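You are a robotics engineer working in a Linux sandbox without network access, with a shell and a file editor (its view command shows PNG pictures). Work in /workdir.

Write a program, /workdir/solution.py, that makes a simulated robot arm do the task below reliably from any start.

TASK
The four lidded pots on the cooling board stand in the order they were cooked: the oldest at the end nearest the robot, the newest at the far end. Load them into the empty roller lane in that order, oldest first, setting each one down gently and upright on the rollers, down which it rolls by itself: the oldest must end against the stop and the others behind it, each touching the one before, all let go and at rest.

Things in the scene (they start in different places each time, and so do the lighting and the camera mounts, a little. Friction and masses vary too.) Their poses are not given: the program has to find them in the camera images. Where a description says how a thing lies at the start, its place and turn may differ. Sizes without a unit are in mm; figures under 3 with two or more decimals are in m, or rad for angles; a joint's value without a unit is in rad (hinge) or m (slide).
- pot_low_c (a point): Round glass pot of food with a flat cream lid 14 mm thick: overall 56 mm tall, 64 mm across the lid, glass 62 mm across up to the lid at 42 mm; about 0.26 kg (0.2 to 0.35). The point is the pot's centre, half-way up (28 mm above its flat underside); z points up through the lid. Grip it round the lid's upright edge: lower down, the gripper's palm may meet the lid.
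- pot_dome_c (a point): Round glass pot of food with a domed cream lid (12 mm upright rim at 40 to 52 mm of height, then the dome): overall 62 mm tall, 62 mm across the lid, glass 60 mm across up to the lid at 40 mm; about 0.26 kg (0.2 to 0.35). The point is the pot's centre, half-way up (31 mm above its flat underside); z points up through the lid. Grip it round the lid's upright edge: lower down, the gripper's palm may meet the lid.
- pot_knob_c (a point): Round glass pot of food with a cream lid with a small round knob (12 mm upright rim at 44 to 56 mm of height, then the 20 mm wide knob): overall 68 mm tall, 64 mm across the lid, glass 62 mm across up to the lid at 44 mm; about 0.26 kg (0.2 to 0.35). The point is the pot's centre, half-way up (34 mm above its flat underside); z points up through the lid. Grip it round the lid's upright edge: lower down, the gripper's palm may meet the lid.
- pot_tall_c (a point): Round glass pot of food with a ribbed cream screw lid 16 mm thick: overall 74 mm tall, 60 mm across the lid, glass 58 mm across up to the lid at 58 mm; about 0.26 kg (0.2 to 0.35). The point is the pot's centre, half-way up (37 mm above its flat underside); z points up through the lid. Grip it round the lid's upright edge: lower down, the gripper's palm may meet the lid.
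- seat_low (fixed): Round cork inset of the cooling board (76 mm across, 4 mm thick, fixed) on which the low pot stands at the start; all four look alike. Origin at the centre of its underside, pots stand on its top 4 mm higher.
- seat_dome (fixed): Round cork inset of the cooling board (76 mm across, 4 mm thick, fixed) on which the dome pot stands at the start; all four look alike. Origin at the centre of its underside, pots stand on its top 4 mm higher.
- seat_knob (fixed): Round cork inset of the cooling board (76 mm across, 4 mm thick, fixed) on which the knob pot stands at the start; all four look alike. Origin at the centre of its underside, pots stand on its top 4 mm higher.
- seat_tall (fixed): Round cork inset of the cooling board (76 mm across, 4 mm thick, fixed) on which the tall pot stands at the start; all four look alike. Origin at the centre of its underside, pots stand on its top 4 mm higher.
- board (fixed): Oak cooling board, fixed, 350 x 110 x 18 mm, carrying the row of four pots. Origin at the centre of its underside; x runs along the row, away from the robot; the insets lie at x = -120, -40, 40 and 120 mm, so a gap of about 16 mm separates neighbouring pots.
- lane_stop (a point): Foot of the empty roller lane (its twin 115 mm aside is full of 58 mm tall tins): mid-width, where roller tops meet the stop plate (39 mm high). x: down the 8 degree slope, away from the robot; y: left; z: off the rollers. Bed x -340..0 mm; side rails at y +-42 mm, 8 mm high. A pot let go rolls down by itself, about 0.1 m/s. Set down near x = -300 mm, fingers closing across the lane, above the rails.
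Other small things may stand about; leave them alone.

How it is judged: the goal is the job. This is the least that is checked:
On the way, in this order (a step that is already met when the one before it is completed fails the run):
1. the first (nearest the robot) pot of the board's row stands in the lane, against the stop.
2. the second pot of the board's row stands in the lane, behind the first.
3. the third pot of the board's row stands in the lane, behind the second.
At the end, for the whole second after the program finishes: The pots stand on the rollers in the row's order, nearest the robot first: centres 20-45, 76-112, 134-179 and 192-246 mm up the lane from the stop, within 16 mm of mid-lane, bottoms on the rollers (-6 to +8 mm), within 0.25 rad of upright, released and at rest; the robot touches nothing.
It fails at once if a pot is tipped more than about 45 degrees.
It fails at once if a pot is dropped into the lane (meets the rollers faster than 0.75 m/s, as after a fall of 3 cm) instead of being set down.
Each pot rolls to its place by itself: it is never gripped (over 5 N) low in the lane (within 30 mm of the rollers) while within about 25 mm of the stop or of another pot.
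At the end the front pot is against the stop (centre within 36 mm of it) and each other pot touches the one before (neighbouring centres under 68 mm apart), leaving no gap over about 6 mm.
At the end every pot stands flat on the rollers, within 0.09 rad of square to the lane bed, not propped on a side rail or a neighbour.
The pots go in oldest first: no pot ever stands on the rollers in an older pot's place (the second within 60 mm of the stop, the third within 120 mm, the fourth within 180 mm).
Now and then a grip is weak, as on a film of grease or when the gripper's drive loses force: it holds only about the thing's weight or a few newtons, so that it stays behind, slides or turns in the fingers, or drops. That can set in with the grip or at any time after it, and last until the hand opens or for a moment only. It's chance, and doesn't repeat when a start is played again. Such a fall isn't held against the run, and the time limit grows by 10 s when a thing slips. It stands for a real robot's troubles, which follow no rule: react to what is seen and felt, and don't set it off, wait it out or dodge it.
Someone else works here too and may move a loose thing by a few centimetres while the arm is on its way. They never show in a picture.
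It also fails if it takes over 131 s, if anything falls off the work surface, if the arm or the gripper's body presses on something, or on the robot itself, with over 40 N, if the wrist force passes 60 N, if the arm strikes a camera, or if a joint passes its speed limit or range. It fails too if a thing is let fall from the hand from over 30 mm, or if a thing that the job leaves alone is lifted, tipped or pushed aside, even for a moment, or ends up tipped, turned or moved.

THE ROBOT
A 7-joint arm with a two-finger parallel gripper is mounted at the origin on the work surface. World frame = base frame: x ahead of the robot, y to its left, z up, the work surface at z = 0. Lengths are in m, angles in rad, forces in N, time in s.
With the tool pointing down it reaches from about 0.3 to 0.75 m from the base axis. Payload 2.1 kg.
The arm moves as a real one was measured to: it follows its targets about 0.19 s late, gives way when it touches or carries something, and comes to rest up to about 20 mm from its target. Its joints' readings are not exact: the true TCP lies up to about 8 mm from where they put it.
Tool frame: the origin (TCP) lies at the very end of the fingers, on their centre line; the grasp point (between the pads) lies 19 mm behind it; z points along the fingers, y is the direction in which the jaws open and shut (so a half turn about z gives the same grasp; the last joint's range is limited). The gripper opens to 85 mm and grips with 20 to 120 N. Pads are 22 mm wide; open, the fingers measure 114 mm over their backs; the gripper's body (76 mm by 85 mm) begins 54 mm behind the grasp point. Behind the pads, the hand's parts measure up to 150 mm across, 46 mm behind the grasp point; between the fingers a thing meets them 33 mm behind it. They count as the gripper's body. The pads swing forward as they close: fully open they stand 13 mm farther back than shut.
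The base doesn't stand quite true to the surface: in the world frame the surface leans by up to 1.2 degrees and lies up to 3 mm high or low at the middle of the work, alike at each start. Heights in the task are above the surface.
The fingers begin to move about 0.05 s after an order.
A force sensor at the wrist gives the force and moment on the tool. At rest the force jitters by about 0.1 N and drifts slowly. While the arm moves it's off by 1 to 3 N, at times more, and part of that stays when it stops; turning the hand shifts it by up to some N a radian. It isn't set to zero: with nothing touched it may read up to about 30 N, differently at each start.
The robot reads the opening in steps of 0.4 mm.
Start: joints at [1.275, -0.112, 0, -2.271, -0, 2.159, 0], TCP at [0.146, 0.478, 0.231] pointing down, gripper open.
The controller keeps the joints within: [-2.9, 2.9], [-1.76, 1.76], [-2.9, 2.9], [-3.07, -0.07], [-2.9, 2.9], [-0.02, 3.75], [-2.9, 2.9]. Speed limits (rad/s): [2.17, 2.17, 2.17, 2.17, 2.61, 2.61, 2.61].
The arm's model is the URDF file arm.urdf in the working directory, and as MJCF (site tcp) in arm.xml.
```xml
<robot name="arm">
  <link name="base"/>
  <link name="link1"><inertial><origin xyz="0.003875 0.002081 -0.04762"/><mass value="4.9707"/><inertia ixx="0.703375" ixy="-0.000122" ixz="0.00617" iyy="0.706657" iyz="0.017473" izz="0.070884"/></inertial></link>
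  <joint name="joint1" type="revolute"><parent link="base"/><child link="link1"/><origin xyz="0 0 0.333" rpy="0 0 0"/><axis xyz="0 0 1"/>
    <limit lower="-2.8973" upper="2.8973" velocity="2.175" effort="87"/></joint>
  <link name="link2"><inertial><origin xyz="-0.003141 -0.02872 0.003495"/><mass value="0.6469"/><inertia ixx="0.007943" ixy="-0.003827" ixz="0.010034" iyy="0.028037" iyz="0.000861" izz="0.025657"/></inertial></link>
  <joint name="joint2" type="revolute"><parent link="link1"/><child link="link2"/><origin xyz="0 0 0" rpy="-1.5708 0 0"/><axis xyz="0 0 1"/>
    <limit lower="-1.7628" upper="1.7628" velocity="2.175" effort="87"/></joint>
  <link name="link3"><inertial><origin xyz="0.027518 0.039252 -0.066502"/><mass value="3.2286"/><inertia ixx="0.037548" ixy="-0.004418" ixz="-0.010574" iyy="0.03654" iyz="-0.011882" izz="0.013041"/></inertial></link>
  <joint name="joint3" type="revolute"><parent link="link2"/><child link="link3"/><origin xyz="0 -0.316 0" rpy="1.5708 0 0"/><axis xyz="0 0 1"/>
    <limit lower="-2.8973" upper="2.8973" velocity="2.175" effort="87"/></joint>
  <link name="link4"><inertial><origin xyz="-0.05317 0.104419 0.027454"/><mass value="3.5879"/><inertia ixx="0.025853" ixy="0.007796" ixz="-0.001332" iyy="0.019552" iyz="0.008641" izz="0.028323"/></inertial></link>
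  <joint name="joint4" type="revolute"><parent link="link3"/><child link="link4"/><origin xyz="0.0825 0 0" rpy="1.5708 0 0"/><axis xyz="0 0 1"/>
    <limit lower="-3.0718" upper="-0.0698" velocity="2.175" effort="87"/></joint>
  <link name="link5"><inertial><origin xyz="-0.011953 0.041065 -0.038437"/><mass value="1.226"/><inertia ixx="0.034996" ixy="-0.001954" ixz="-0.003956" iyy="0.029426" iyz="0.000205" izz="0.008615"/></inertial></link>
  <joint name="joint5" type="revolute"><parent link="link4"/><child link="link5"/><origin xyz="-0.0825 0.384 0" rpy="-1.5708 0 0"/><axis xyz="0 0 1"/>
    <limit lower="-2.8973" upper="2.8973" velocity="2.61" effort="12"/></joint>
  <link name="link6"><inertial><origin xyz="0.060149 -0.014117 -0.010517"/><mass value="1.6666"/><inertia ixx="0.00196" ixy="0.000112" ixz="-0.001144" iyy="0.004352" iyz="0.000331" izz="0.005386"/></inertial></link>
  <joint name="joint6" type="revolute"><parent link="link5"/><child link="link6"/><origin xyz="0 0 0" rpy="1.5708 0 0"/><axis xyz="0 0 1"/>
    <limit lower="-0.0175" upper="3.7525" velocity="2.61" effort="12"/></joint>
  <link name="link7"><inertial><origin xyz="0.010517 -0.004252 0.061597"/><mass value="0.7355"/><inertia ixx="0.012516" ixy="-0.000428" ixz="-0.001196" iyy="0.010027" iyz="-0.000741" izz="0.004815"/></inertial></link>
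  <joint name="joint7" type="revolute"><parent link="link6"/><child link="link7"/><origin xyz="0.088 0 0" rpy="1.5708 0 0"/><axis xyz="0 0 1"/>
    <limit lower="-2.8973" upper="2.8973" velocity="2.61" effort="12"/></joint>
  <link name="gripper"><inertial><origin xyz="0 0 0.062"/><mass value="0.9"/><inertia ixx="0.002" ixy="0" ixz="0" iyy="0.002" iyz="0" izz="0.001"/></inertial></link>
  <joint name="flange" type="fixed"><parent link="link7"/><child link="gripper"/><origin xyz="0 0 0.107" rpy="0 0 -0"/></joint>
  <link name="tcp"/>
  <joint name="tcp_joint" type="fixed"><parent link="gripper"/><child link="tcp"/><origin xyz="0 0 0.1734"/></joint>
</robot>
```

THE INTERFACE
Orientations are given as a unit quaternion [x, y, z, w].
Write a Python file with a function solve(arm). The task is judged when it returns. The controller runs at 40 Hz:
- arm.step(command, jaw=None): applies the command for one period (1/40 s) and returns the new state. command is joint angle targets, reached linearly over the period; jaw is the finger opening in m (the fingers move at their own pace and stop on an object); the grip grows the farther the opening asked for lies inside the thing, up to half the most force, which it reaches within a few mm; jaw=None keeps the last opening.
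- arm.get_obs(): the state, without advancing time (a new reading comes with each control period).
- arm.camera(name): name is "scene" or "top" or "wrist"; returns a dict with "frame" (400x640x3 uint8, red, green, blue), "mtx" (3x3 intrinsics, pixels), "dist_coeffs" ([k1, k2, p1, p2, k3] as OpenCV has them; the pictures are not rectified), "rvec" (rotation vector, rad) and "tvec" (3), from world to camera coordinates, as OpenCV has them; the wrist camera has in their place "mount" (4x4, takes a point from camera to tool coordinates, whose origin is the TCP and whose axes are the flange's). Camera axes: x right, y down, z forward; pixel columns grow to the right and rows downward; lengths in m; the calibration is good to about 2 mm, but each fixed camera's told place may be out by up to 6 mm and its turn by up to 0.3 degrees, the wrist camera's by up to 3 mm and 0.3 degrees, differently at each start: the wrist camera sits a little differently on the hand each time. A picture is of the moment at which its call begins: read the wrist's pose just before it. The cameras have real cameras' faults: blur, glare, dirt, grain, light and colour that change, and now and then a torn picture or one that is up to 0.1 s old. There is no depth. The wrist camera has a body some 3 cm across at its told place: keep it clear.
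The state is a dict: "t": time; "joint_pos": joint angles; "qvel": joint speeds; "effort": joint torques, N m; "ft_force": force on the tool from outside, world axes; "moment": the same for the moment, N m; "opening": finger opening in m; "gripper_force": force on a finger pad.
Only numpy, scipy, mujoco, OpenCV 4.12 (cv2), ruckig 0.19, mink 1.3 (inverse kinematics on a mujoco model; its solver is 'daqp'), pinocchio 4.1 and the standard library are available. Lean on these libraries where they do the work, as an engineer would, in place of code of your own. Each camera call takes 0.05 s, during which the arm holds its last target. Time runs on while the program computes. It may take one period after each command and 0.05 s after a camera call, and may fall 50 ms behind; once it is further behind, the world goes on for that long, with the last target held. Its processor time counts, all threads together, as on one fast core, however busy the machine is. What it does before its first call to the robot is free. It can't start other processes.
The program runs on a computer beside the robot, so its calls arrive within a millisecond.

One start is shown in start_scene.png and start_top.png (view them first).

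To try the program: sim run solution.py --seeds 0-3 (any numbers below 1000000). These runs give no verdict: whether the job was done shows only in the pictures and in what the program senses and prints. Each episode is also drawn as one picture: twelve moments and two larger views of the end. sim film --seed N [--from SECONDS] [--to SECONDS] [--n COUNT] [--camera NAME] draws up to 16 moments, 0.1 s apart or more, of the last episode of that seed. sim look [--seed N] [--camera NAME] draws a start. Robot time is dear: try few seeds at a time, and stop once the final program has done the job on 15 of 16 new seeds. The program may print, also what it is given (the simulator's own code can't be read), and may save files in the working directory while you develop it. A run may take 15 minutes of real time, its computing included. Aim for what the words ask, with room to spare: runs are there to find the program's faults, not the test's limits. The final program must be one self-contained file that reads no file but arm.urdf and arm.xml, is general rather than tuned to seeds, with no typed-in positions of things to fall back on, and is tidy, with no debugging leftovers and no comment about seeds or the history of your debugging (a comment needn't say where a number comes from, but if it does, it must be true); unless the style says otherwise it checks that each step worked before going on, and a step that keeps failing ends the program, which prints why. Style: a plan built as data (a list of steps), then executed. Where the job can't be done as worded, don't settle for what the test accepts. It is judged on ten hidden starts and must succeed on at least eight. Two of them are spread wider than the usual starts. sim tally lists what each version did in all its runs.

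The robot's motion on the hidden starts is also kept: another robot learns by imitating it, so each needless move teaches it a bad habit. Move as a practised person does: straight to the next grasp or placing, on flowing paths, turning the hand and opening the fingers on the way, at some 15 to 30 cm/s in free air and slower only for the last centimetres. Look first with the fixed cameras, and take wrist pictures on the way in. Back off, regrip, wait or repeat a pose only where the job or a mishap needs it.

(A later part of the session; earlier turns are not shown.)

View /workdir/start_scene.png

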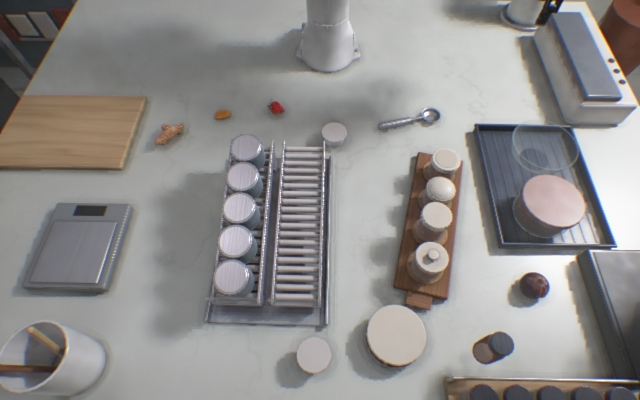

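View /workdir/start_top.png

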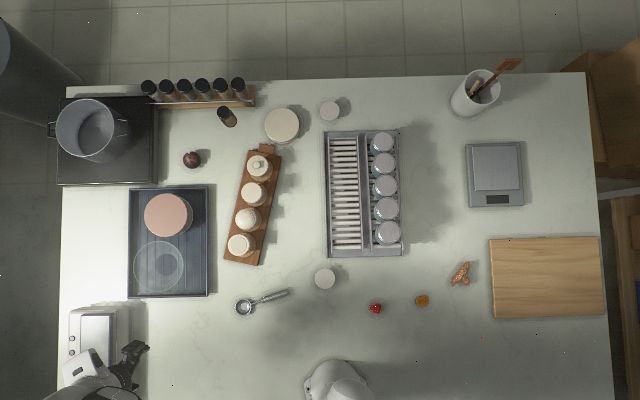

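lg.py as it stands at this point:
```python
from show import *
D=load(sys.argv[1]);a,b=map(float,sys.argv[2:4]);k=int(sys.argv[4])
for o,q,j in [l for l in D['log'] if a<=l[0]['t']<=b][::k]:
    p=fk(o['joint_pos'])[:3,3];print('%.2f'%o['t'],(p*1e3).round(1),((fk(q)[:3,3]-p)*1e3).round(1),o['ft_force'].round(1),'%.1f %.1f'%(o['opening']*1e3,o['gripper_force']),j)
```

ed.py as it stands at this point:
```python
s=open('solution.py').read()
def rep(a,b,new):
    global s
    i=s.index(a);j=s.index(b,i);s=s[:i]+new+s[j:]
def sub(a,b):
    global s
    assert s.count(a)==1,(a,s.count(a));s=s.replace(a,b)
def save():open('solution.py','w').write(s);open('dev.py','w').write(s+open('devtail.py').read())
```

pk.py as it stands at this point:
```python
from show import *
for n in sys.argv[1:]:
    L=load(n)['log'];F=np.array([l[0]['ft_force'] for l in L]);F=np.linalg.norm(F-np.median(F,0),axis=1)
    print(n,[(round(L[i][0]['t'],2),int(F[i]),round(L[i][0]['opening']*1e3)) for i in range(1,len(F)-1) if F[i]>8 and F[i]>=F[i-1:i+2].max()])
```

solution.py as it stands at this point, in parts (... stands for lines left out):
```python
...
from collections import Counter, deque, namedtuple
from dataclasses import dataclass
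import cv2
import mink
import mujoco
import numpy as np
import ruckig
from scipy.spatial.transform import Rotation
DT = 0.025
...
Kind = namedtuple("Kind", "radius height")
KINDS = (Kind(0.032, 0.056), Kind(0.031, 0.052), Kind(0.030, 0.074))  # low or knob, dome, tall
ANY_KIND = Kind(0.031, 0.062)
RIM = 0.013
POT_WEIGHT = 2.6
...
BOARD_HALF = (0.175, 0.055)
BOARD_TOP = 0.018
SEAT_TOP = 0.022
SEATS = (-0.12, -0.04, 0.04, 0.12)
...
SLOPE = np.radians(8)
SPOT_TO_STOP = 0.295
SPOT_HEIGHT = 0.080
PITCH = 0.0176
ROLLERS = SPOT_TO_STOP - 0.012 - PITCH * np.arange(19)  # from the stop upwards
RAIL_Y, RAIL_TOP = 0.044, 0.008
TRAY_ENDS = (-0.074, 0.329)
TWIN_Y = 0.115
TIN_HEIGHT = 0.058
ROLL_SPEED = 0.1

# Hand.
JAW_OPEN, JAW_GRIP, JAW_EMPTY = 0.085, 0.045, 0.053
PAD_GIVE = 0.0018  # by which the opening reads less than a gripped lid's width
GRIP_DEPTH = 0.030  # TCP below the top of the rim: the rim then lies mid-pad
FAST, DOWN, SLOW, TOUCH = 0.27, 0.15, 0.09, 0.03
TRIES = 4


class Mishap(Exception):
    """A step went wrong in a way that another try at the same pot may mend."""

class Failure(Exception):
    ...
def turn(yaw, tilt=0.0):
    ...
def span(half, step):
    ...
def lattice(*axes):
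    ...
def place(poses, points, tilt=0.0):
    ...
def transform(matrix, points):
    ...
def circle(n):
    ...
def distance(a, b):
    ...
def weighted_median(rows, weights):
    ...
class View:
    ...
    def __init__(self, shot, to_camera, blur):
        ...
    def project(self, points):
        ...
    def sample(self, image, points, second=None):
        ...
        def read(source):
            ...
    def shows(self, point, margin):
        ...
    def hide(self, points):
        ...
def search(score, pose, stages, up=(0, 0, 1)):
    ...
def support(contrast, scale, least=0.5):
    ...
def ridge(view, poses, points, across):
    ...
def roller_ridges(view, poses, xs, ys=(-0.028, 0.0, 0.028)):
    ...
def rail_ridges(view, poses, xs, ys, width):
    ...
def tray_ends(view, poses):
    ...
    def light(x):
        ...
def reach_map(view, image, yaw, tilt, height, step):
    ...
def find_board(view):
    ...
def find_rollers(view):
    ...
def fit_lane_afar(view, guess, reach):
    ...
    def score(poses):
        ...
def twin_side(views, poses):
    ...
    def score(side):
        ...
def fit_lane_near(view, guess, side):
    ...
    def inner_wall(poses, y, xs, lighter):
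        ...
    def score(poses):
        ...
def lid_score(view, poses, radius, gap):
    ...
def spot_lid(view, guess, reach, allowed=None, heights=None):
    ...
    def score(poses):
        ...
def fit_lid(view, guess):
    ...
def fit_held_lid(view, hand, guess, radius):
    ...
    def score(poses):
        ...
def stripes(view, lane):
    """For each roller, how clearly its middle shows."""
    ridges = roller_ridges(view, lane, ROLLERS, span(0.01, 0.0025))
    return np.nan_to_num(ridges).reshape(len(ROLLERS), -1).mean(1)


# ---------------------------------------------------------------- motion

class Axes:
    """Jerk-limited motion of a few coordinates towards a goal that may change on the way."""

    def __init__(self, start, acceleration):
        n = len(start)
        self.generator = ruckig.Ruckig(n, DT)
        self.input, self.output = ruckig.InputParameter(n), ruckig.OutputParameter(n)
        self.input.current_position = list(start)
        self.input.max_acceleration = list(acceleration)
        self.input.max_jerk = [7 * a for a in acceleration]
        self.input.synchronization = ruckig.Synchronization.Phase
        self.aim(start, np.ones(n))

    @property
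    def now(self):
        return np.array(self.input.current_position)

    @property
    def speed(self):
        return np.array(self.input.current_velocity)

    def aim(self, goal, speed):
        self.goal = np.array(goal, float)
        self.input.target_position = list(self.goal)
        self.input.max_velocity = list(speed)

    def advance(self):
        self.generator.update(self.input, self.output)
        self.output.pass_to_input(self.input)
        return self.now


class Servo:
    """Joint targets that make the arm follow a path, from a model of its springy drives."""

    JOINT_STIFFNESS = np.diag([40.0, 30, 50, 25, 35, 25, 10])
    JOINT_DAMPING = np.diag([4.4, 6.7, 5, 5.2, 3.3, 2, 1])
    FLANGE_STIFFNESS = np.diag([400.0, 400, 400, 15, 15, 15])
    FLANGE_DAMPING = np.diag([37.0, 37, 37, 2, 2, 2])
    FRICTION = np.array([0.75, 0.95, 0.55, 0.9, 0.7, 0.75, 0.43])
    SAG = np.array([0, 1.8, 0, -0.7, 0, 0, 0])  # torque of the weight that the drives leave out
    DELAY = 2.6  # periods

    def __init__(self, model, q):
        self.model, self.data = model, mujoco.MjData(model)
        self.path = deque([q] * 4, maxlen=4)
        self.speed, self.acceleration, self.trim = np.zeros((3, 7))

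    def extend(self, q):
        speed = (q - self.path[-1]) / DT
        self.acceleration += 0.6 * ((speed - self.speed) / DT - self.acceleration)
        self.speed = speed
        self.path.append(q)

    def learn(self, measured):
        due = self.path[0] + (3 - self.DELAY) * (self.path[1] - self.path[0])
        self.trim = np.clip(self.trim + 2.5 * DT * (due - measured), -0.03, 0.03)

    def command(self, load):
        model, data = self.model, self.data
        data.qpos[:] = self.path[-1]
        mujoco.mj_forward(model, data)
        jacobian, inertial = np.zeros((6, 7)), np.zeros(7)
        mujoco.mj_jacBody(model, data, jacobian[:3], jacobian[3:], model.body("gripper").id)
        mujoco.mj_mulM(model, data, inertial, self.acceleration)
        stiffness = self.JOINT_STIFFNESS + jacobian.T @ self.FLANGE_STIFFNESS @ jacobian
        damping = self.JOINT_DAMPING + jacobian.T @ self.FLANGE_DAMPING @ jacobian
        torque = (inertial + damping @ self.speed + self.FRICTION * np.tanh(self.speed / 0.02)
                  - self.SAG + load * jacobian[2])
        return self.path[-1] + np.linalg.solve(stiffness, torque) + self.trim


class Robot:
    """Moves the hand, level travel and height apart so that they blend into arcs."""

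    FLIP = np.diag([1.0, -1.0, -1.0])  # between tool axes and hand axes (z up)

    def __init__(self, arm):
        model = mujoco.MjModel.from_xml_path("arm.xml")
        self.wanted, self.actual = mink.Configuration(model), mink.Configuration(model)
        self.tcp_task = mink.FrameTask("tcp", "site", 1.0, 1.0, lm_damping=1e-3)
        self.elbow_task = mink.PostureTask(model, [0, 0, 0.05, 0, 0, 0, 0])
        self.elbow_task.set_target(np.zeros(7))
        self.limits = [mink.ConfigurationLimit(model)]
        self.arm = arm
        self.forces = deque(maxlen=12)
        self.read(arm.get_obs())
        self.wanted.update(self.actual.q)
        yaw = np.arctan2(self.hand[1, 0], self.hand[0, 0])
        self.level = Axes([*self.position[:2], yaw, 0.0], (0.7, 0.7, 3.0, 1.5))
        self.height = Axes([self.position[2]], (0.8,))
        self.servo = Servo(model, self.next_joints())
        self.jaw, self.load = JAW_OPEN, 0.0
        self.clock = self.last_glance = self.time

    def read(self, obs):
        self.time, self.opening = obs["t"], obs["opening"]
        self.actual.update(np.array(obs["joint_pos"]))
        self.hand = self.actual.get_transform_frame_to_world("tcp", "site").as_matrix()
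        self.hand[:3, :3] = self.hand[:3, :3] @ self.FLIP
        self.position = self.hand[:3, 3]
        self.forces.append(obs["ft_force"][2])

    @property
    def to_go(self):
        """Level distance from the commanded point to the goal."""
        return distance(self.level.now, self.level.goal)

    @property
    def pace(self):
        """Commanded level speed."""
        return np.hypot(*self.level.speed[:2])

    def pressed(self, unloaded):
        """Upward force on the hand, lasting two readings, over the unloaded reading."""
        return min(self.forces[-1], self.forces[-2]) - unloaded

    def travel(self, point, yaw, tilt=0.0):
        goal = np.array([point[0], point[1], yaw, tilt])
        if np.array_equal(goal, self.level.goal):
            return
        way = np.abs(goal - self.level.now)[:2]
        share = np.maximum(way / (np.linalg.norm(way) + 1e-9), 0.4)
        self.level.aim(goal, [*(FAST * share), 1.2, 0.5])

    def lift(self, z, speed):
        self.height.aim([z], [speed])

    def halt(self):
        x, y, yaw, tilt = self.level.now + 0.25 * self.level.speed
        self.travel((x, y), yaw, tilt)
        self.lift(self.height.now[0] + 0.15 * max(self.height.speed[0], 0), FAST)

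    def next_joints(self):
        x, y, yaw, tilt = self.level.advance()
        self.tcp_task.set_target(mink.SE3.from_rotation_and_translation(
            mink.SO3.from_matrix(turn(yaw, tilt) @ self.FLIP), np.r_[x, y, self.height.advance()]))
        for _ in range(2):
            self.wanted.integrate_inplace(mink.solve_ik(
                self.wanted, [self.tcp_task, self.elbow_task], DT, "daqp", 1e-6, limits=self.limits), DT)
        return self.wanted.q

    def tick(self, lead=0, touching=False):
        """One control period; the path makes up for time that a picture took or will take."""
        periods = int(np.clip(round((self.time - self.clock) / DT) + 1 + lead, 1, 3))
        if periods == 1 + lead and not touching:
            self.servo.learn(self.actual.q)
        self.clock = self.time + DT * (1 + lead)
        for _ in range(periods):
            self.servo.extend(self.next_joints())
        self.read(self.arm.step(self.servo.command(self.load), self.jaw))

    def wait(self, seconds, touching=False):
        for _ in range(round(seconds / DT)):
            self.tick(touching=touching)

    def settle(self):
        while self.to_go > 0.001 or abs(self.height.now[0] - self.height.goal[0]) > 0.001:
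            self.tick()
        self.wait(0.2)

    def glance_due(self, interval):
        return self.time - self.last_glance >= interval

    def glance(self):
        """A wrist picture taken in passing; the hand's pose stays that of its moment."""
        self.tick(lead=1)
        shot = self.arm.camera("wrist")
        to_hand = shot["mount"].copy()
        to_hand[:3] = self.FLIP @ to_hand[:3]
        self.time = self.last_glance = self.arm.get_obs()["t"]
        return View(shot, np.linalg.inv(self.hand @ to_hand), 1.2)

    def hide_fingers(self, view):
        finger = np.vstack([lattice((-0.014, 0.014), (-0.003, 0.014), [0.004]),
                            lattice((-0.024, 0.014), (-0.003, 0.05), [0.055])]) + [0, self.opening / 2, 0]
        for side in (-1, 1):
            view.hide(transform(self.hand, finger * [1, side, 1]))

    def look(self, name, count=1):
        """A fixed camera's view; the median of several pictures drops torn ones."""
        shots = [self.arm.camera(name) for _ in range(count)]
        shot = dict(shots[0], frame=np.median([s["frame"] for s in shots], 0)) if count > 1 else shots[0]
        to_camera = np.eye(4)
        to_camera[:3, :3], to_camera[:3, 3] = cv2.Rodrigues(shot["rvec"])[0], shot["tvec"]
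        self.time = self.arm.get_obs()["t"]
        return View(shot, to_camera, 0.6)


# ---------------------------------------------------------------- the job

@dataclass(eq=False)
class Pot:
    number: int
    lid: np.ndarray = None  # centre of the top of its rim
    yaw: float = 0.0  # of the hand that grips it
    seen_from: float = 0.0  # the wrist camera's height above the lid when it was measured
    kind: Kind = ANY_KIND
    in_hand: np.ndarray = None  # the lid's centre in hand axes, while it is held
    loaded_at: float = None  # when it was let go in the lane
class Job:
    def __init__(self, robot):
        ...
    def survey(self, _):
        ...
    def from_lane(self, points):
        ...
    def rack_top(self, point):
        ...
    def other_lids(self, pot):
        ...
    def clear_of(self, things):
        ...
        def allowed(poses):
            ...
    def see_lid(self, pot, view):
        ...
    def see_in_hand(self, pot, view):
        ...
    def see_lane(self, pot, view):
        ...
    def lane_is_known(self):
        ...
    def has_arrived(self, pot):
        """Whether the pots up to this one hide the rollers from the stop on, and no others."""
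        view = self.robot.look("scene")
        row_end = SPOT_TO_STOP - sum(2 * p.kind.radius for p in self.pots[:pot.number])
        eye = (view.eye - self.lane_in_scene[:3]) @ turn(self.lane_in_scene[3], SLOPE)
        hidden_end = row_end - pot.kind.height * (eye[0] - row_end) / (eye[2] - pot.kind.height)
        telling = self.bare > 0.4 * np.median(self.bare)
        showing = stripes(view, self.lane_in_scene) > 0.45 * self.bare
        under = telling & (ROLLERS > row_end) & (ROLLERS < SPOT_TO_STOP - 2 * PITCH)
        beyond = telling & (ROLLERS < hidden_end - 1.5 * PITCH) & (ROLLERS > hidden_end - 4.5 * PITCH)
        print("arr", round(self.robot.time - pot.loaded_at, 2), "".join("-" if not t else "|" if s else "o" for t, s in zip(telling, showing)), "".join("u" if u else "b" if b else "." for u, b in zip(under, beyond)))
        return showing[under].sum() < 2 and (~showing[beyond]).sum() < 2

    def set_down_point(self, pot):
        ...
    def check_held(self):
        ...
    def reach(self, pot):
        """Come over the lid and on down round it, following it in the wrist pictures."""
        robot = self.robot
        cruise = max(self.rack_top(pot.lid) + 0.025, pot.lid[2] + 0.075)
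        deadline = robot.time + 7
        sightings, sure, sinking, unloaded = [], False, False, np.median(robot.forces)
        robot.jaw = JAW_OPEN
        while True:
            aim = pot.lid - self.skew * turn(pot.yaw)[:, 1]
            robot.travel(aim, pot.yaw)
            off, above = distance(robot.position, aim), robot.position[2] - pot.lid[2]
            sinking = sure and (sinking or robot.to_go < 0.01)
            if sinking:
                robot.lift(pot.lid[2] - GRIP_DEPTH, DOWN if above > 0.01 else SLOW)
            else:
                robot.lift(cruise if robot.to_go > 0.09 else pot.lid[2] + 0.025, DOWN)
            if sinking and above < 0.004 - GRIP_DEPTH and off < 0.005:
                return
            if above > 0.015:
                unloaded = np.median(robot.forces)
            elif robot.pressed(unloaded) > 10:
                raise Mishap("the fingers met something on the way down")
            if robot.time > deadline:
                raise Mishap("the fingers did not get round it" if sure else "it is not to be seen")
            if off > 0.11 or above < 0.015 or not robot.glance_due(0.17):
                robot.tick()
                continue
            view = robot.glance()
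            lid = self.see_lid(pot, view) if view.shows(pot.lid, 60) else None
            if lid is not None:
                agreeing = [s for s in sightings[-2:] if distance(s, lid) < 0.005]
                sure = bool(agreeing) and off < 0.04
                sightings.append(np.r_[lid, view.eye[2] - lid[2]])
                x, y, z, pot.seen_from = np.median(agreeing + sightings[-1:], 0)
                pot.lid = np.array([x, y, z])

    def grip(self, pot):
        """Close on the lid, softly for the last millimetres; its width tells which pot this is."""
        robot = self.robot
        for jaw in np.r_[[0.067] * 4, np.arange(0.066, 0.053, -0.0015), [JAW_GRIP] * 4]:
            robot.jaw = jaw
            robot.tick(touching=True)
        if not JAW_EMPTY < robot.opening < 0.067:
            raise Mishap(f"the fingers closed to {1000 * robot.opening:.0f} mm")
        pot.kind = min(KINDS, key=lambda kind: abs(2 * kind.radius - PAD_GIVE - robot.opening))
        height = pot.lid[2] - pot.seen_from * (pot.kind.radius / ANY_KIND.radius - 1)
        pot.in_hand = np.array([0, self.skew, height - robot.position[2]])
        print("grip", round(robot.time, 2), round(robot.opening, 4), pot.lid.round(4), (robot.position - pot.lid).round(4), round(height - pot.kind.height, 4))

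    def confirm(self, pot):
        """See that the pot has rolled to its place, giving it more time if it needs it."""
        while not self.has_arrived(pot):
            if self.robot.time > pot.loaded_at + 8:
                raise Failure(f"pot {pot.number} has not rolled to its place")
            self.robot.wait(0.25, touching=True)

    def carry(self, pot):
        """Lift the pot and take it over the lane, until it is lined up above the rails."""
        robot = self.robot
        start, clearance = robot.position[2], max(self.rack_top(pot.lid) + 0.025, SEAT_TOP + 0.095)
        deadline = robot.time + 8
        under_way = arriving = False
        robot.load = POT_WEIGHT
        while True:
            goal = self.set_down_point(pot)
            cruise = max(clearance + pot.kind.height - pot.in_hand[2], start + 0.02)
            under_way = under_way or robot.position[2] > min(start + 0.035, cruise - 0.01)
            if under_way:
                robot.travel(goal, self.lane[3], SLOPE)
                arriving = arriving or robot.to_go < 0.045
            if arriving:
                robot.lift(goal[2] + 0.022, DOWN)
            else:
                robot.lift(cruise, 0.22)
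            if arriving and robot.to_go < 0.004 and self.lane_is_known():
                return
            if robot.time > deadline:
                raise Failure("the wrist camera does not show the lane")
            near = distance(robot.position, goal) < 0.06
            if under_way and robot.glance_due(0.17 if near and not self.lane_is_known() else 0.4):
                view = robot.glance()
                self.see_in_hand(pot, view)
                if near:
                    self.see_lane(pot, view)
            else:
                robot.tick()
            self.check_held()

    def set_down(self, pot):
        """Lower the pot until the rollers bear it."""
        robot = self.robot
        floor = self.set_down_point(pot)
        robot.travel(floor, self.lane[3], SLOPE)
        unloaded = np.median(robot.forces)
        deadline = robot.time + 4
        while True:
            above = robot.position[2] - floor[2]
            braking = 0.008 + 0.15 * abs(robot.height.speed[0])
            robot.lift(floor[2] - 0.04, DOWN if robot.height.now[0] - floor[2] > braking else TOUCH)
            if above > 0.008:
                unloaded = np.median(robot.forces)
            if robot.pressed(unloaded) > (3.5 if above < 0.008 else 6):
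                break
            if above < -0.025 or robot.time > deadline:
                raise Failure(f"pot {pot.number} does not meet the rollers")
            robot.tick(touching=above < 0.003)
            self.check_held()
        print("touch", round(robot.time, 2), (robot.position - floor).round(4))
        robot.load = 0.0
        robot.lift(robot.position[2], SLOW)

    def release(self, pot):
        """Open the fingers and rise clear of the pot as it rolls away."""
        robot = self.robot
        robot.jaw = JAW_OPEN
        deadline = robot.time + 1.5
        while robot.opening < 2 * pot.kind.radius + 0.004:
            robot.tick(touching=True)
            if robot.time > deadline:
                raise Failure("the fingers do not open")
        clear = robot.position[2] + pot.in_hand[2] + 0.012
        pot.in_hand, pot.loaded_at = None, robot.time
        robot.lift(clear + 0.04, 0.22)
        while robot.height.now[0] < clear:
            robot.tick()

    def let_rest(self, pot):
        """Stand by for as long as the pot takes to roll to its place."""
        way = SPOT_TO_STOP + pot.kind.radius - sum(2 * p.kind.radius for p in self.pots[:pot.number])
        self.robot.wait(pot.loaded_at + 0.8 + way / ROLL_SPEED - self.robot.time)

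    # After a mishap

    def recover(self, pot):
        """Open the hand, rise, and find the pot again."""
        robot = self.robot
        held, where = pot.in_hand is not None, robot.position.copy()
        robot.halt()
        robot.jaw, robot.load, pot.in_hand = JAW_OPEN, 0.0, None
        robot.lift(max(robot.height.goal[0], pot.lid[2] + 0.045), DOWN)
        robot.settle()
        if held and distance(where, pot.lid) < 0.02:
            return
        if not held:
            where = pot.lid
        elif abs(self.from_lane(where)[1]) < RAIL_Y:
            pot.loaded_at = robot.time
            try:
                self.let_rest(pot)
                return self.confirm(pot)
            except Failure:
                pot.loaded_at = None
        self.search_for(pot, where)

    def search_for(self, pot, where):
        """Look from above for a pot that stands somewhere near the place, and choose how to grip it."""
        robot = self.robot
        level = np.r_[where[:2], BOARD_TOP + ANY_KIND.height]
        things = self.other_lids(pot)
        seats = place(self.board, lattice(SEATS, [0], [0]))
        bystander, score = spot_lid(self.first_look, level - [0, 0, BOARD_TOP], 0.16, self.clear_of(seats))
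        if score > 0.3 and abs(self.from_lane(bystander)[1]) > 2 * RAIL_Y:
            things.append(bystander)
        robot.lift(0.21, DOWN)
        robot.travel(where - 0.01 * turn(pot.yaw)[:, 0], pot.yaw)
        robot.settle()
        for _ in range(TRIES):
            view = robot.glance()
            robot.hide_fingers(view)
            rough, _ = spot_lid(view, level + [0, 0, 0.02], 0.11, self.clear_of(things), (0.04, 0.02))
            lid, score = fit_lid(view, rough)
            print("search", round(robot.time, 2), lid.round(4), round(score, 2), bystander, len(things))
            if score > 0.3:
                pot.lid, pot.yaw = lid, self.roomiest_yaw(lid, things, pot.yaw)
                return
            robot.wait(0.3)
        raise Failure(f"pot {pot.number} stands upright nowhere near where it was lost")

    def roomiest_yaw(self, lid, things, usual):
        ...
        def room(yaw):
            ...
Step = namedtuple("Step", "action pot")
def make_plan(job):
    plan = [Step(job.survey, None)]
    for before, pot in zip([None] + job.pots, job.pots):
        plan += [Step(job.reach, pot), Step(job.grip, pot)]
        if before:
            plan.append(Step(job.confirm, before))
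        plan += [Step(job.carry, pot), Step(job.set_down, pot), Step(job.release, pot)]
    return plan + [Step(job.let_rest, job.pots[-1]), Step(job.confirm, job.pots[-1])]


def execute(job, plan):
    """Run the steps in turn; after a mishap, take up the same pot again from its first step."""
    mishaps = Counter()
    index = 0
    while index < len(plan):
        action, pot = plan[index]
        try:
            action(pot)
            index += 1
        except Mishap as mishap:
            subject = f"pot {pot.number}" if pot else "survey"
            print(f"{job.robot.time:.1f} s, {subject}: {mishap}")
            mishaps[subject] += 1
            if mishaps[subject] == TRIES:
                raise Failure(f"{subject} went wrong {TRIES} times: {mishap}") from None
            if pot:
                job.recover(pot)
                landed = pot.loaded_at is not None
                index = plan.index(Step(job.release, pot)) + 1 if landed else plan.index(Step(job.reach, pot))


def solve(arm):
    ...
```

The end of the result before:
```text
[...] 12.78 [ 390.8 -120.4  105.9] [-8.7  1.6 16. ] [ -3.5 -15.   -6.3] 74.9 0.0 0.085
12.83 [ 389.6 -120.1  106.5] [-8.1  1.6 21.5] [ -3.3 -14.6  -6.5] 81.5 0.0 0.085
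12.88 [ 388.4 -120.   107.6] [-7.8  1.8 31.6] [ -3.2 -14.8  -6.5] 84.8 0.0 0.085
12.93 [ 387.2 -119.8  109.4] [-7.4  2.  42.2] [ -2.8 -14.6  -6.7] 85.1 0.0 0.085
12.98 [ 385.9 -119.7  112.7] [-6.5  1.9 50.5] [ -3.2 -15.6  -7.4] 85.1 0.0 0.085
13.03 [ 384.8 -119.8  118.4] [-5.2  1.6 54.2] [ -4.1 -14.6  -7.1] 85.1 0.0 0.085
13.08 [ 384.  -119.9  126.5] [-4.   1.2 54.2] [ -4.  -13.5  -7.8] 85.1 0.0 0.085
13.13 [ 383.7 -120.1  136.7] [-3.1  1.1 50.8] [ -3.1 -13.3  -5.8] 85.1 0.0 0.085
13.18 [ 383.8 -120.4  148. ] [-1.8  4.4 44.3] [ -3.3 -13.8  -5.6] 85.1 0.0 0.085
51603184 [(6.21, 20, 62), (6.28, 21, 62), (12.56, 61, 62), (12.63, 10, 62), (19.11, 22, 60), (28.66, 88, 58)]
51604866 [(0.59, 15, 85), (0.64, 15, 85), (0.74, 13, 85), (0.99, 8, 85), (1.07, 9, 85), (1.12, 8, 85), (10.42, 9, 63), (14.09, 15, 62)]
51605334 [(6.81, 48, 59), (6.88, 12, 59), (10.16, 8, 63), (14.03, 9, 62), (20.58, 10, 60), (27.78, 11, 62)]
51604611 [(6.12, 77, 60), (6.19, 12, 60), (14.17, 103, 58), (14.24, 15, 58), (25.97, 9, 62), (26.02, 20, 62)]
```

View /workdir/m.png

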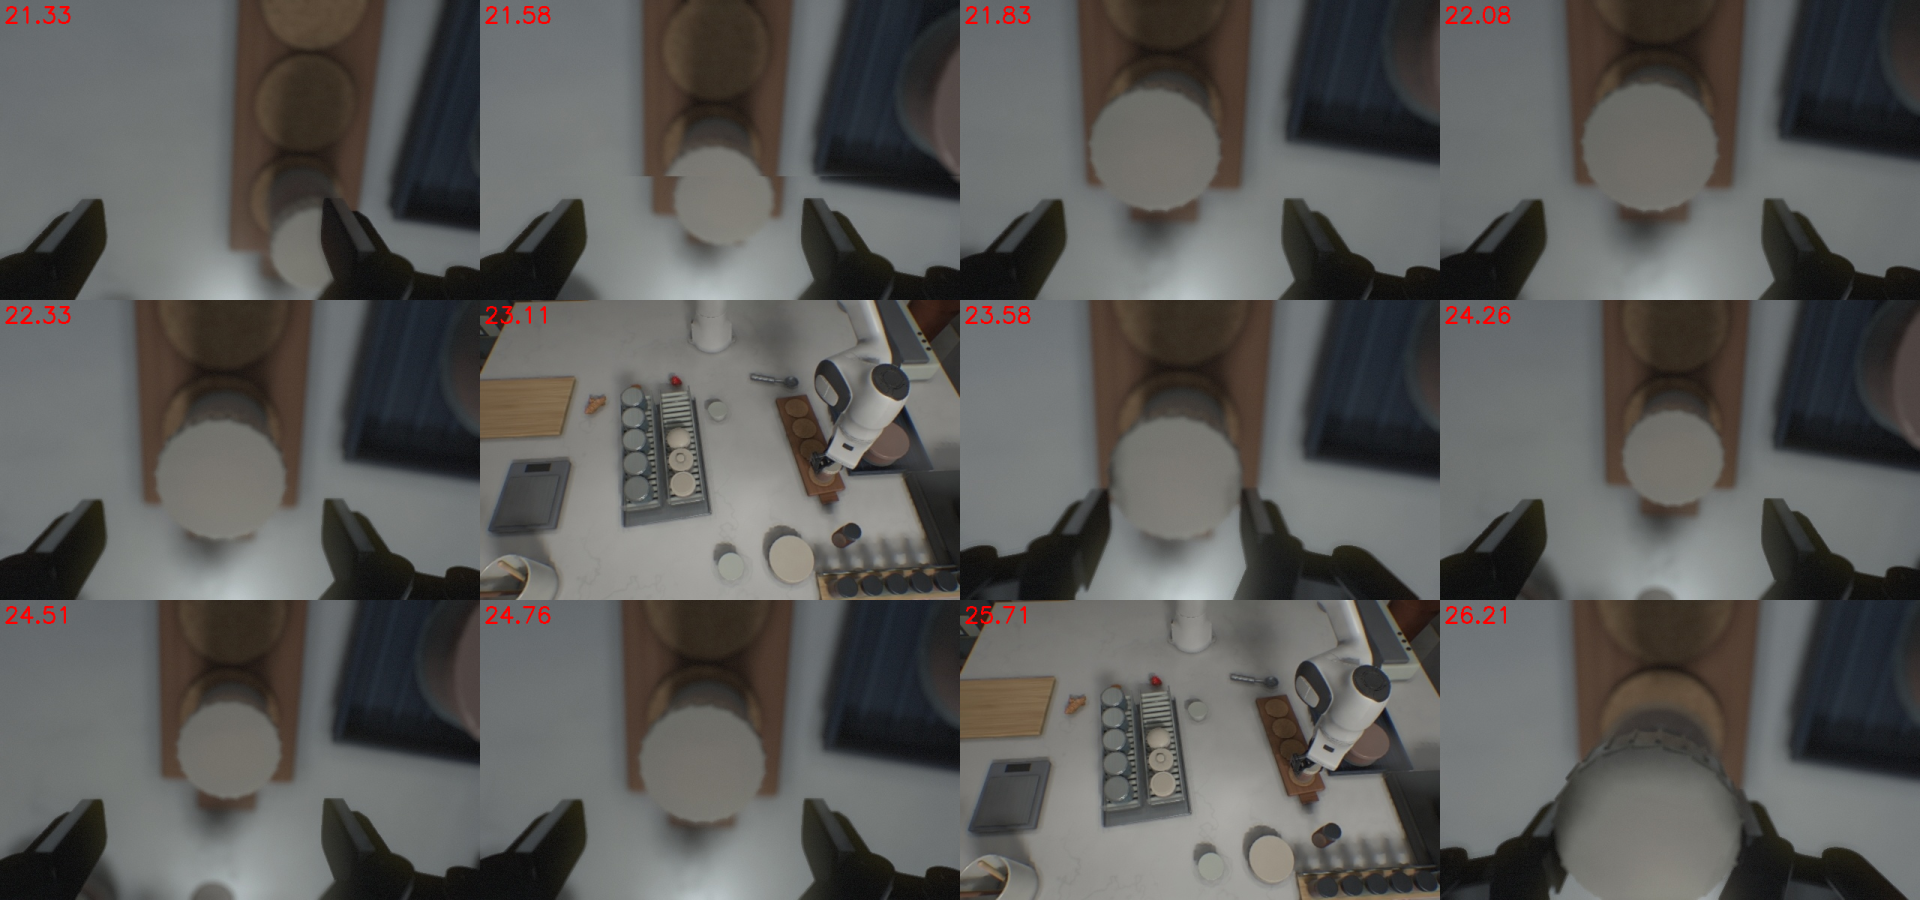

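```bash
cd /workdir; python lg.py 51604866 0.4 1.4 1; sim film --seed 0 --from 0.5 --to 1.6 --n 8
```

```text
0.47 [145.6 477.8 228. ] [ 3.2 -6.   0.6] [  7.8  15.4 -25.8] 85.5 0.0 0.085
0.49 [145.6 477.8 228. ] [ 11.7 -18.3  -8.9] [  7.8  15.4 -25.8] 85.5 0.0 0.085
0.52 [145.6 477.8 228. ] [ 15.4 -23.5 -13.6] [  7.9  15.3 -25.8] 85.1 0.0 0.085
0.54 [145.7 477.7 227.8] [ 19.1 -28.4 -18.4] [  6.8  15.6 -25.2] 85.1 0.0 0.085
0.57 [146.3 477.5 227.2] [ 22.6 -33.2 -22.3] [  5.7  18.1 -24.5] 85.1 0.0 0.085
0.59 [147.5 476.7 225.9] [ 25.9 -37.8 -24.8] [  4.8  17.8 -24.3] 85.1 0.0 0.085
0.62 [149.5 475.1 223.6] [ 29.  -41.2 -26.2] [  5.3  17.8 -24.2] 85.1 0.0 0.085
0.64 [152.1 472.6 220.6] [ 32.  -43.1 -26.9] [  6.   18.6 -23.7] 85.1 0.0 0.085
0.67 [155.4 469.4 217. ] [ 34.6 -43.7 -26.7] [  6.4  17.6 -23.8] 85.1 0.0 0.085
0.69 [159.3 465.5 212.8] [ 36.3 -43.3 -25.7] [  5.7  17.3 -24.9] 85.1 0.0 0.085
0.72 [163.7 461.1 208.3] [ 37.3 -41.8 -25.1] [  5.9  15.3 -25.3] 85.1 0.0 0.085
0.74 [168.7 456.2 203.6] [ 38.  -38.5 -26. ] [  5.   15.  -25.7] 85.1 0.0 0.085
0.77 [174.  451.  198.9] [ 38.1 -35.1 -27. ] [  5.6  15.  -24. ] 85.1 0.0 0.085
0.79 [179.7 445.7 194.3] [ 36.9 -33.1 -25.1] [  7.5  15.7 -27.2] 85.1 0.0 0.085
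0.82 [185.7 440.4 189.7] [ 35.4 -31.6 -21.7] [  6.8  14.5 -25.2] 85.1 0.0 0.085
0.84 [191.7 435.3 185.3] [ 34.2 -30.3 -17.6] [  9.3  13.6 -26.2] 85.1 0.0 0.085
0.87 [197.7 430.2 181.2] [ 33.2 -29.3 -12.5] [  9.7  13.7 -27.3] 85.1 0.0 0.085
0.89 [203.5 425.3 177.3] [ 31.8 -29.1  -5.8] [  9.8  13.3 -28.1] 85.1 0.0 0.085
0.92 [209.1 420.5 173.7] [ 30.2 -29.8   2.1] [ 10.3  13.4 -28.6] 85.1 0.0 0.085
0.94 [214.6 415.9 170.6] [ 29.3 -29.6   7.7] [ 10.3  13.  -28.3] 85.1 0.0 0.085
0.97 [219.8 411.5 168.1] [ 29.  -29.   11.5] [  9.7  13.2 -28.6] 85.1 0.0 0.085
0.99 [224.9 407.1 166.1] [ 28.9 -28.4  13.7] [ 11.1  14.4 -28. ] 85.1 0.0 0.085
1.02 [229.8 403.  164.7] [ 28.9 -27.9  14.8] [ 12.8  14.1 -27.6] 85.1 0.0 0.085
1.04 [234.7 399.  164. ] [ 28.9 -27.9  15. ] [ 12.   14.4 -26.7] 85.1 0.0 0.085
1.07 [239.5 395.1 163.8] [ 28.7 -28.4  14.4] [ 11.4  15.3 -27. ] 85.1 0.0 0.085
1.09 [244.3 391.4 164.1] [ 28.7 -28.7  13. ] [ 11.5  13.5 -26.7] 85.1 0.0 0.085
1.12 [249.1 387.9 164.7] [ 28.9 -29.   11.6] [ 11.2  14.1 -26.3] 85.1 0.0 0.085
1.14 [254.  384.5 165.5] [ 29.  -29.5  10.6] [ 12.4  14.1 -25.8] 85.1 0.0 0.085
1.17 [259.  381.1 166.4] [ 29.1 -30.    9.6] [ 12.9  13.  -26.5] 85.1 0.0 0.085
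1.19 [263.9 377.7 167.3] [ 29.3 -30.4   8.7] [ 12.9  13.  -25.7] 85.1 0.0 0.085
1.22 [268.8 374.2 168. ] [ 29.8 -30.5   7.8] [ 13.8  13.4 -26.5] 85.1 0.0 0.085
1.24 [273.8 370.6 168.7] [ 30.9 -29.8   6.8] [ 11.9  13.6 -25.6] 85.1 0.0 0.085
1.27 [278.7 366.9 169.2] [ 32.8 -28.3   5.6] [ 12.3  12.8 -25.5] 85.1 0.0 0.085
1.29 [283.7 363.2 169.6] [ 34.6 -27.    4.5] [ 11.8  11.7 -25.5] 85.1 0.0 0.085
1.32 [288.7 359.4 169.8] [ 35.6 -26.4   3.8] [ 12.   12.5 -25.5] 85.1 0.0 0.085
1.34 [293.7 355.3 169.9] [ 36.2 -26.3   3.4] [ 12.8  12.9 -27. ] 85.1 0.0 0.085
1.37 [298.6 351.2 169.8] [ 36.6 -26.4   3.3] [ 13.3  13.7 -26.7] 85.1 0.0 0.085
1.39 [303.5 347.  169.7] [ 36.8 -26.4   3.2] [ 13.6  12.5 -26.2] 85.1 0.0 0.085
picture: /workdir/pics/part_0_0.png
```

```bash
cd /workdir; python - <<'E'
from ed import *
sub('''    def aim(self, goal, speed):
        self.goal = np.array(goal, float)
        self.input.target_position = list(self.goal)
''','''    def aim(self, goal, speed, end_speed=0.0):
        self.goal = np.array(goal, float)
        self.input.target_position = list(self.goal)
        self.input.target_velocity = [end_speed] * len(goal)
''')
sub('''    def lift(self, z, speed):
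        self.height.aim([z], [speed])
''','''    def lift(self, z, speed, end_speed=0.0):
        self.height.aim([z], [speed], end_speed)
''')
sub('''self.time, self.opening = obs["t"], obs["opening"]''','''self.time, self.opening, self.squeeze = obs["t"], obs["opening"], obs["gripper_force"]''')
sub("FAST, DOWN, SLOW, TOUCH = 0.27, 0.15, 0.09, 0.03","WEAK_SQUEEZE = 40.0  # N on a pad; a sound grip gives 60 or more\nFAST, UP, DOWN, SLOW, TOUCH = 0.27, 0.22, 0.15, 0.09, 0.03")
sub("    kind: Kind = ANY_KIND\n","    kind: Kind = ANY_KIND\n    gripped_at: float = 0.0  # height of the TCP\n")
rep("        under = telling","        print(\"arr\"",'''        under = telling & (ROLLERS > hidden_end + 0.7 * PITCH) & (ROLLERS < row_end + 1.3 * pot.kind.radius)
        beyond = telling & (ROLLERS < hidden_end - 1.5 * PITCH) & (ROLLERS > hidden_end - 4.5 * PITCH)
''')
sub("showing[under].sum() < 2 and (~showing[beyond]).sum() < 2","showing[under].sum() < 2 and (beyond.sum() < 3 or showing[beyond].any())")
sub('''"""Whether the pots up to this one hide the rollers from the stop on, and no others."""''','''"""Whether the rollers at the pot's place are hidden, and those behind it are not."""''')
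sub('''            else:
                robot.lift(cruise if robot.to_go > 0.09 else pot.lid[2] + 0.025, DOWN)
''','''            elif robot.to_go < 0.09:
                robot.lift(pot.lid[2] + 0.025, DOWN)
            else:
                glide = FAST * (robot.height.now[0] - cruise) / robot.to_go
                robot.lift(cruise, UP if glide < 0 else np.clip(1.5 * glide, TOUCH, DOWN))
''')
sub("if off > 0.11 or above < 0.015 or not robot.glance_due(0.17):","if off > 0.085 or above < 0.015 or not robot.glance_due(0.14):")
sub('''                x, y, z, pot.seen_from = np.median(agreeing + sightings[-1:], 0)
                pot.lid = np.array([x, y, z])
''','''                # A picture taken at speed may be stale: a big change needs a second one.
                if agreeing or distance(lid, pot.lid) < 0.008 or robot.pace < 0.08:
                    x, y, z, pot.seen_from = np.median(agreeing + sightings[-1:], 0)
                    pot.lid = np.array([x, y, z])
''')
sub("        pot.in_hand = np.array([0, self.skew, height - robot.position[2]])\n","        pot.gripped_at = robot.position[2]\n        pot.in_hand = np.array([0, self.skew, height - pot.gripped_at])\n")
rep("    def carry(self","            if arriving and robot.to_go",'''    def carrying_height(self, pot):
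        """TCP height at which the pot passes over the other pots and the rack."""
        clearance = max(self.rack_top(pot.lid) + 0.025, SEAT_TOP + 0.095)
        return max(clearance + pot.kind.height - pot.in_hand[2], pot.gripped_at + 0.045)

    def pick_up(self, pot):
        """Start the lift, feeling whether the grip holds."""
        robot = self.robot
        robot.load = POT_WEIGHT
        while robot.height.now[0] < pot.gripped_at + 0.04:
            if robot.squeeze < WEAK_SQUEEZE:
                raise Mishap("the grip is weak")
            robot.lift(self.carrying_height(pot) + 0.005, UP)
            robot.tick()

    def carry(self, pot):
        """Take the pot over the lane, until it is lined up above the rails."""
        robot = self.robot
        deadline = robot.time + 8
        arriving = False
        while True:
            goal = self.set_down_point(pot)
            robot.travel(goal, self.lane[3], SLOPE)
            arriving = arriving or robot.to_go < 0.045
            if arriving:
                robot.lift(goal[2] + 0.022, DOWN)
            else:
                robot.lift(self.carrying_height(pot), UP)
''')
sub("max(self.rack_top(pot.lid) + 0.025, SEAT_TOP + 0.095)","max(self.rack_top(pot.lid) + 0.025, SEAT_TOP + 0.095)")
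sub("robot.lift(self.carrying_height(pot) + 0.005, UP)","robot.lift(self.carrying_height(pot), UP)")
sub("pot.gripped_at + 0.045)","pot.gripped_at + 0.05)")
sub("if under_way and robot.glance_due(0.17 if","if robot.glance_due(0.14 if")
sub('''            braking = 0.008 + 0.15 * abs(robot.height.speed[0])
            robot.lift(floor[2] - 0.04, DOWN if robot.height.now[0] - floor[2] > braking else TOUCH)
            if above > 0.008:
                unloaded = np.median(robot.forces)
            if robot.pressed(unloaded) > (3.5 if above < 0.008 else 6):''','''            if robot.height.now[0] > floor[2] + 0.009:
                robot.lift(floor[2] + 0.008, DOWN, -TOUCH)
            else:
                robot.lift(floor[2] - 0.04, TOUCH)
            if above > 0.007:
                unloaded = np.median(robot.forces)
            if robot.pressed(unloaded) > (3.5 if above < 0.007 else 6):''')
sub("robot.lift(clear + 0.04, 0.22)","robot.lift(clear + 0.04, UP)")
sub("pot.loaded_at + 0.8 + way","pot.loaded_at + 1.1 + way")
rep("    def recover(self","    def search_for",'''    def recover(self, pot):
        """Get ready for another try at the pot; returns the step to go on with, None if it is loaded."""
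        robot = self.robot
        held = pot.in_hand is not None
        robot.halt()
        if held and self.put_back(pot):
            return self.grip
        where = robot.position.copy() if held else pot.lid
        robot.jaw, robot.load, pot.in_hand = JAW_OPEN, 0.0, None
        robot.lift(max(robot.height.goal[0], pot.lid[2] + 0.035), DOWN)
        robot.settle()
        if held and distance(where, pot.lid) < 0.02:
            return self.reach
        if held and abs(self.from_lane(where)[1]) < RAIL_Y:
            pot.loaded_at = robot.time
            self.let_rest(pot)
            if any(self.has_arrived(pot) for _ in range(TRIES)):
                return None
        self.search_for(pot, where)
        return self.reach

    def put_back(self, pot):
        """Stand a weakly held pot back where it was and open round it; False if it has slipped out."""
        robot = self.robot
        unloaded = np.median(robot.forces)
        deadline = robot.time + 3
        while robot.opening > JAW_EMPTY and robot.squeeze > 1 and robot.time < deadline:
            robot.lift(pot.gripped_at, SLOW)
            robot.tick()
            down = robot.height.speed[0] <= 0 and robot.position[2] < pot.gripped_at + 0.003
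            if down or robot.pressed(unloaded) > 8:
                robot.jaw, robot.load, pot.in_hand = JAW_OPEN, 0.0, None
                robot.wait(0.1, touching=True)
                robot.settle()
                return True
        robot.halt()
        return False

''')
sub("        plan += [Step(job.carry, pot), Step(job.set_down, pot), Step(job.release, pot)]","        plan += [Step(action, pot) for action in (job.pick_up, job.carry, job.set_down, job.release)]")
sub('''                job.recover(pot)
                landed = pot.loaded_at is not None
                index = plan.index(Step(job.release, pot)) + 1 if landed else plan.index(Step(job.reach, pot))''','''                resume = job.recover(pot)
                index = plan.index(Step(resume, pot)) if resume else plan.index(Step(job.release, pot)) + 1''')
sub("take up the same pot again from its first step","recover and take up the same pot again")
save()
E
cat > sm.sh <<'E'
grep -E "^seed.*(ran|stopp)|peaks|Stop|data/|Error|pot |search|All four|File" o.txt | sed 's/peaks.*limit)//'
echo; grep touch o.txt | tr -d '[]' | awk '{printf "(%.0f %.0f %.0f) ",$3*1000,$4*1000,$5*1000}'; echo
grep hand o.txt | awk '$(NF-1)<55' ; python pk.py $(grep -o 'data/r[0-9]*' o.txt | tr -dc '0-9\n')
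E
sed -i 's/F=np.linalg.norm(F-np.median(F,0),axis=1)/from scipy.ndimage import median_filter as mf;F=np.linalg.norm(F-mf(F,(25,1)),axis=1)/' pk.py
sim run dev.py --seeds 4-11 > o.txt; bash sm.sh; grep arr o.txt
```

```text
seed 4: ran (32.26 s, 0.23 s of it while the program computed)
  : {'wrist_N': 6.16, 'joint_speed': 0.34}
    All four pots are in the lane.
    data/r53245420.pkl
seed 5: ran (39.52 s, 0.24 s of it while the program computed)
  : {'wrist_N': 7.22, 'joint_speed': 0.35}
    26.1 s, pot 4: the grip is weak
    27.1 s, pot 4: the grip is weak
    All four pots are in the lane.
    data/r53245467.pkl
seed 6: ran (27.1 s, 0.25 s of it while the program computed)
  : {'wrist_N': 5.33, 'joint_speed': 0.4}
    All four pots are in the lane.
    data/r53244639.pkl
seed 7: ran (29.72 s, 0.24 s of it while the program computed)
  : {'wrist_N': 6.15, 'joint_speed': 0.33}
    All four pots are in the lane.
    data/r53244556.pkl
seed 8: ran (33.96 s, 0.23 s of it while the program computed)
  : {'wrist_N': 6.14, 'joint_speed': 0.3}
    All four pots are in the lane.
    data/r53715578.pkl
seed 9: ran (31.17 s, 0.22 s of it while the program computed)
  : {'wrist_N': 6.49, 'joint_speed': 0.34}
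    Stopped: pot 3 has not rolled to its place
    data/r53734682.pkl
seed 10: ran (27.5 s, 0.25 s of it while the program computed)
  : {'wrist_N': 5.17, 'joint_speed': 0.4}
    All four pots are in the lane.
    data/r53739986.pkl
seed 11: ran (31.81 s, 0.23 s of it while the program computed)
  : {'wrist_N': 6.35, 'joint_speed': 0.32}
    All four pots are in the lane.
    data/r54027377.pkl

(2 1 -1) (3 1 -3) (2 1 -1) (3 2 -3) (2 1 -4) (3 1 -1) (2 2 -4) (2 2 -5) (0 2 4) (2 1 4) (3 1 2) (2 1 2) (2 1 -4) (1 1 1) (3 2 1) (3 1 -1) (2 0 -5) (2 1 -1) (2 1 -4) (2 1 -6) (2 1 -2) (2 1 -2) (2 1 -4) (1 0 4) (2 1 1) (3 1 1) (2 0 5) (2 1 4) (2 1 -4) (2 2 -4) (2 1 -4) 
53245420 [(6.77, 15, 60), (14.12, 17, 62)]
53245467 [(2.67, 8, 63), (6.44, 8, 62), (13.59, 17, 60), (22.24, 10, 59), (36.04, 9, 62)]
53244639 []
53244556 [(6.53, 11, 62), (13.18, 11, 59), (19.62, 10, 60)]
53715578 [(6.94, 14, 60), (14.57, 10, 59), (22.57, 16, 62), (30.49, 12, 62)]
53734682 [(6.71, 14, 58), (13.71, 10, 60), (20.96, 14, 62)]
53739986 [(11.94, 11, 59)]
54027377 [(2.92, 9, 66), (21.02, 17, 62)]
    arr 3.6 -ooo|||||||||||o--- .uu...bbb..........
    arr 3.53 -ooooooo|||||||o--- .....uu...bbb......
    arr 3.77 -ooooooooooo|||o--- ........uuu...bb...
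    arr 1.9 -ooooooooooooooo--- ............uuuu...
    arr 3.55 --ooo||||||||||||-- ..uu..bbb..........
    arr 4.98 --ooooooo||||||||-- .....uuu..bbb......
    arr 3.67 --ooooooooooo||||-- ........uuuu..bbb..
    arr 4.7 --ooooooooooo||||-- ........uuuu..bbb..
    arr 10.05 --ooooooooooo||||-- ........uuuu..bbb..
    arr 1.93 --oooooooooooooo|-- ............uuu....
    arr 2.98 -oooo||||||||||---- .uuu..bbb..........
    arr 3.15 -ooooooo|||||||---- ....uuu...bbb......
    arr 3.25 -ooooooooooo|||---- ........uuu...b....
    arr 1.9 -oooooooooooooo---- ............uuu....
    arr 3.55 ooooo|||||||||o---- .uuu..bbb..........
    arr 3.45 ooooooooo|||||o---- .....uuu..bbb......
    arr 3.35 oooooooooooo|||---- ........uuu..bb....
    arr 1.93 ooooooooooooooo---- ............uuu....
    arr 3.85 -ooo||||||||||||--- .uu...bbb..........
    arr 4.1 -ooooooo||||||||--- .....uuu..bbb......
    arr 3.88 -ooooooooooo||||--- ........uuu..bbb...
    arr 1.92 -ooooooooooooooo--- ............uuu....
    arr 3.5 oooo|||||||||||||-- .uuu..bbb..........
    arr 3.58 oooooooo||||||||o-- ....uuu..bbb.......
    arr 3.68 ooooooooooooooooo-- ........uuu..bbb...
    arr 3.98 ooooooooooooooooo-- ........uuu..bbb...
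    arr 4.27 ooooooooooooooooo-- ........uuu..bbb...
    arr 4.57 ooooooooooooooooo-- ........uuu..bbb...
    arr 4.88 ooooooooooooooooo-- ........uuu..bbb...
    arr 5.18 ooooooooooooooooo-- ........uuu..bbb...
    arr 5.48 ooooooooooooooooo-- ........uuu..bbb...
    arr 5.77 ooooooooooooooooo-- ........uuu..bbb...
    arr 6.07 ooooooooooooooooo-- ........uuu..bbb...
    arr 6.38 ooooooooooooooooo-- ........uuu..bbb...
    arr 6.68 ooooooooooooooooo-- ........uuu..bbb...
    arr 6.98 ooooooooooooooooo-- ........uuu..bbb...
    arr 7.27 ooooooooooooooooo-- ........uuu..bbb...
    arr 7.57 ooooooooooooooooo-- ........uuu..bbb...
    arr 7.88 ooooooooooooooooo-- ........uuu..bbb...
    arr 8.18 ooooooooooooooooo-- ........uuu..bbb...
    arr 3.2 ooooo||||||o|||o--- .uuu..bbb..........
    arr 3.27 ooooooooo|||||oo--- .....uuu..bbb......
    arr 3.32 oooooooooooo||||--- ........uuu..bbb...
    arr 1.93 oooooooooooooooo--- ............uuu....
    arr 3.63 -ooo||||||||||||--- .uuu..bbb..........
    arr 3.73 -ooooooo||||||||--- .....uu..bbb.......
    arr 3.78 -ooooooooooo||o|--- ........uuu..bbb...
    arr 1.9 -ooooooooooooooo--- ............uuuu...
```

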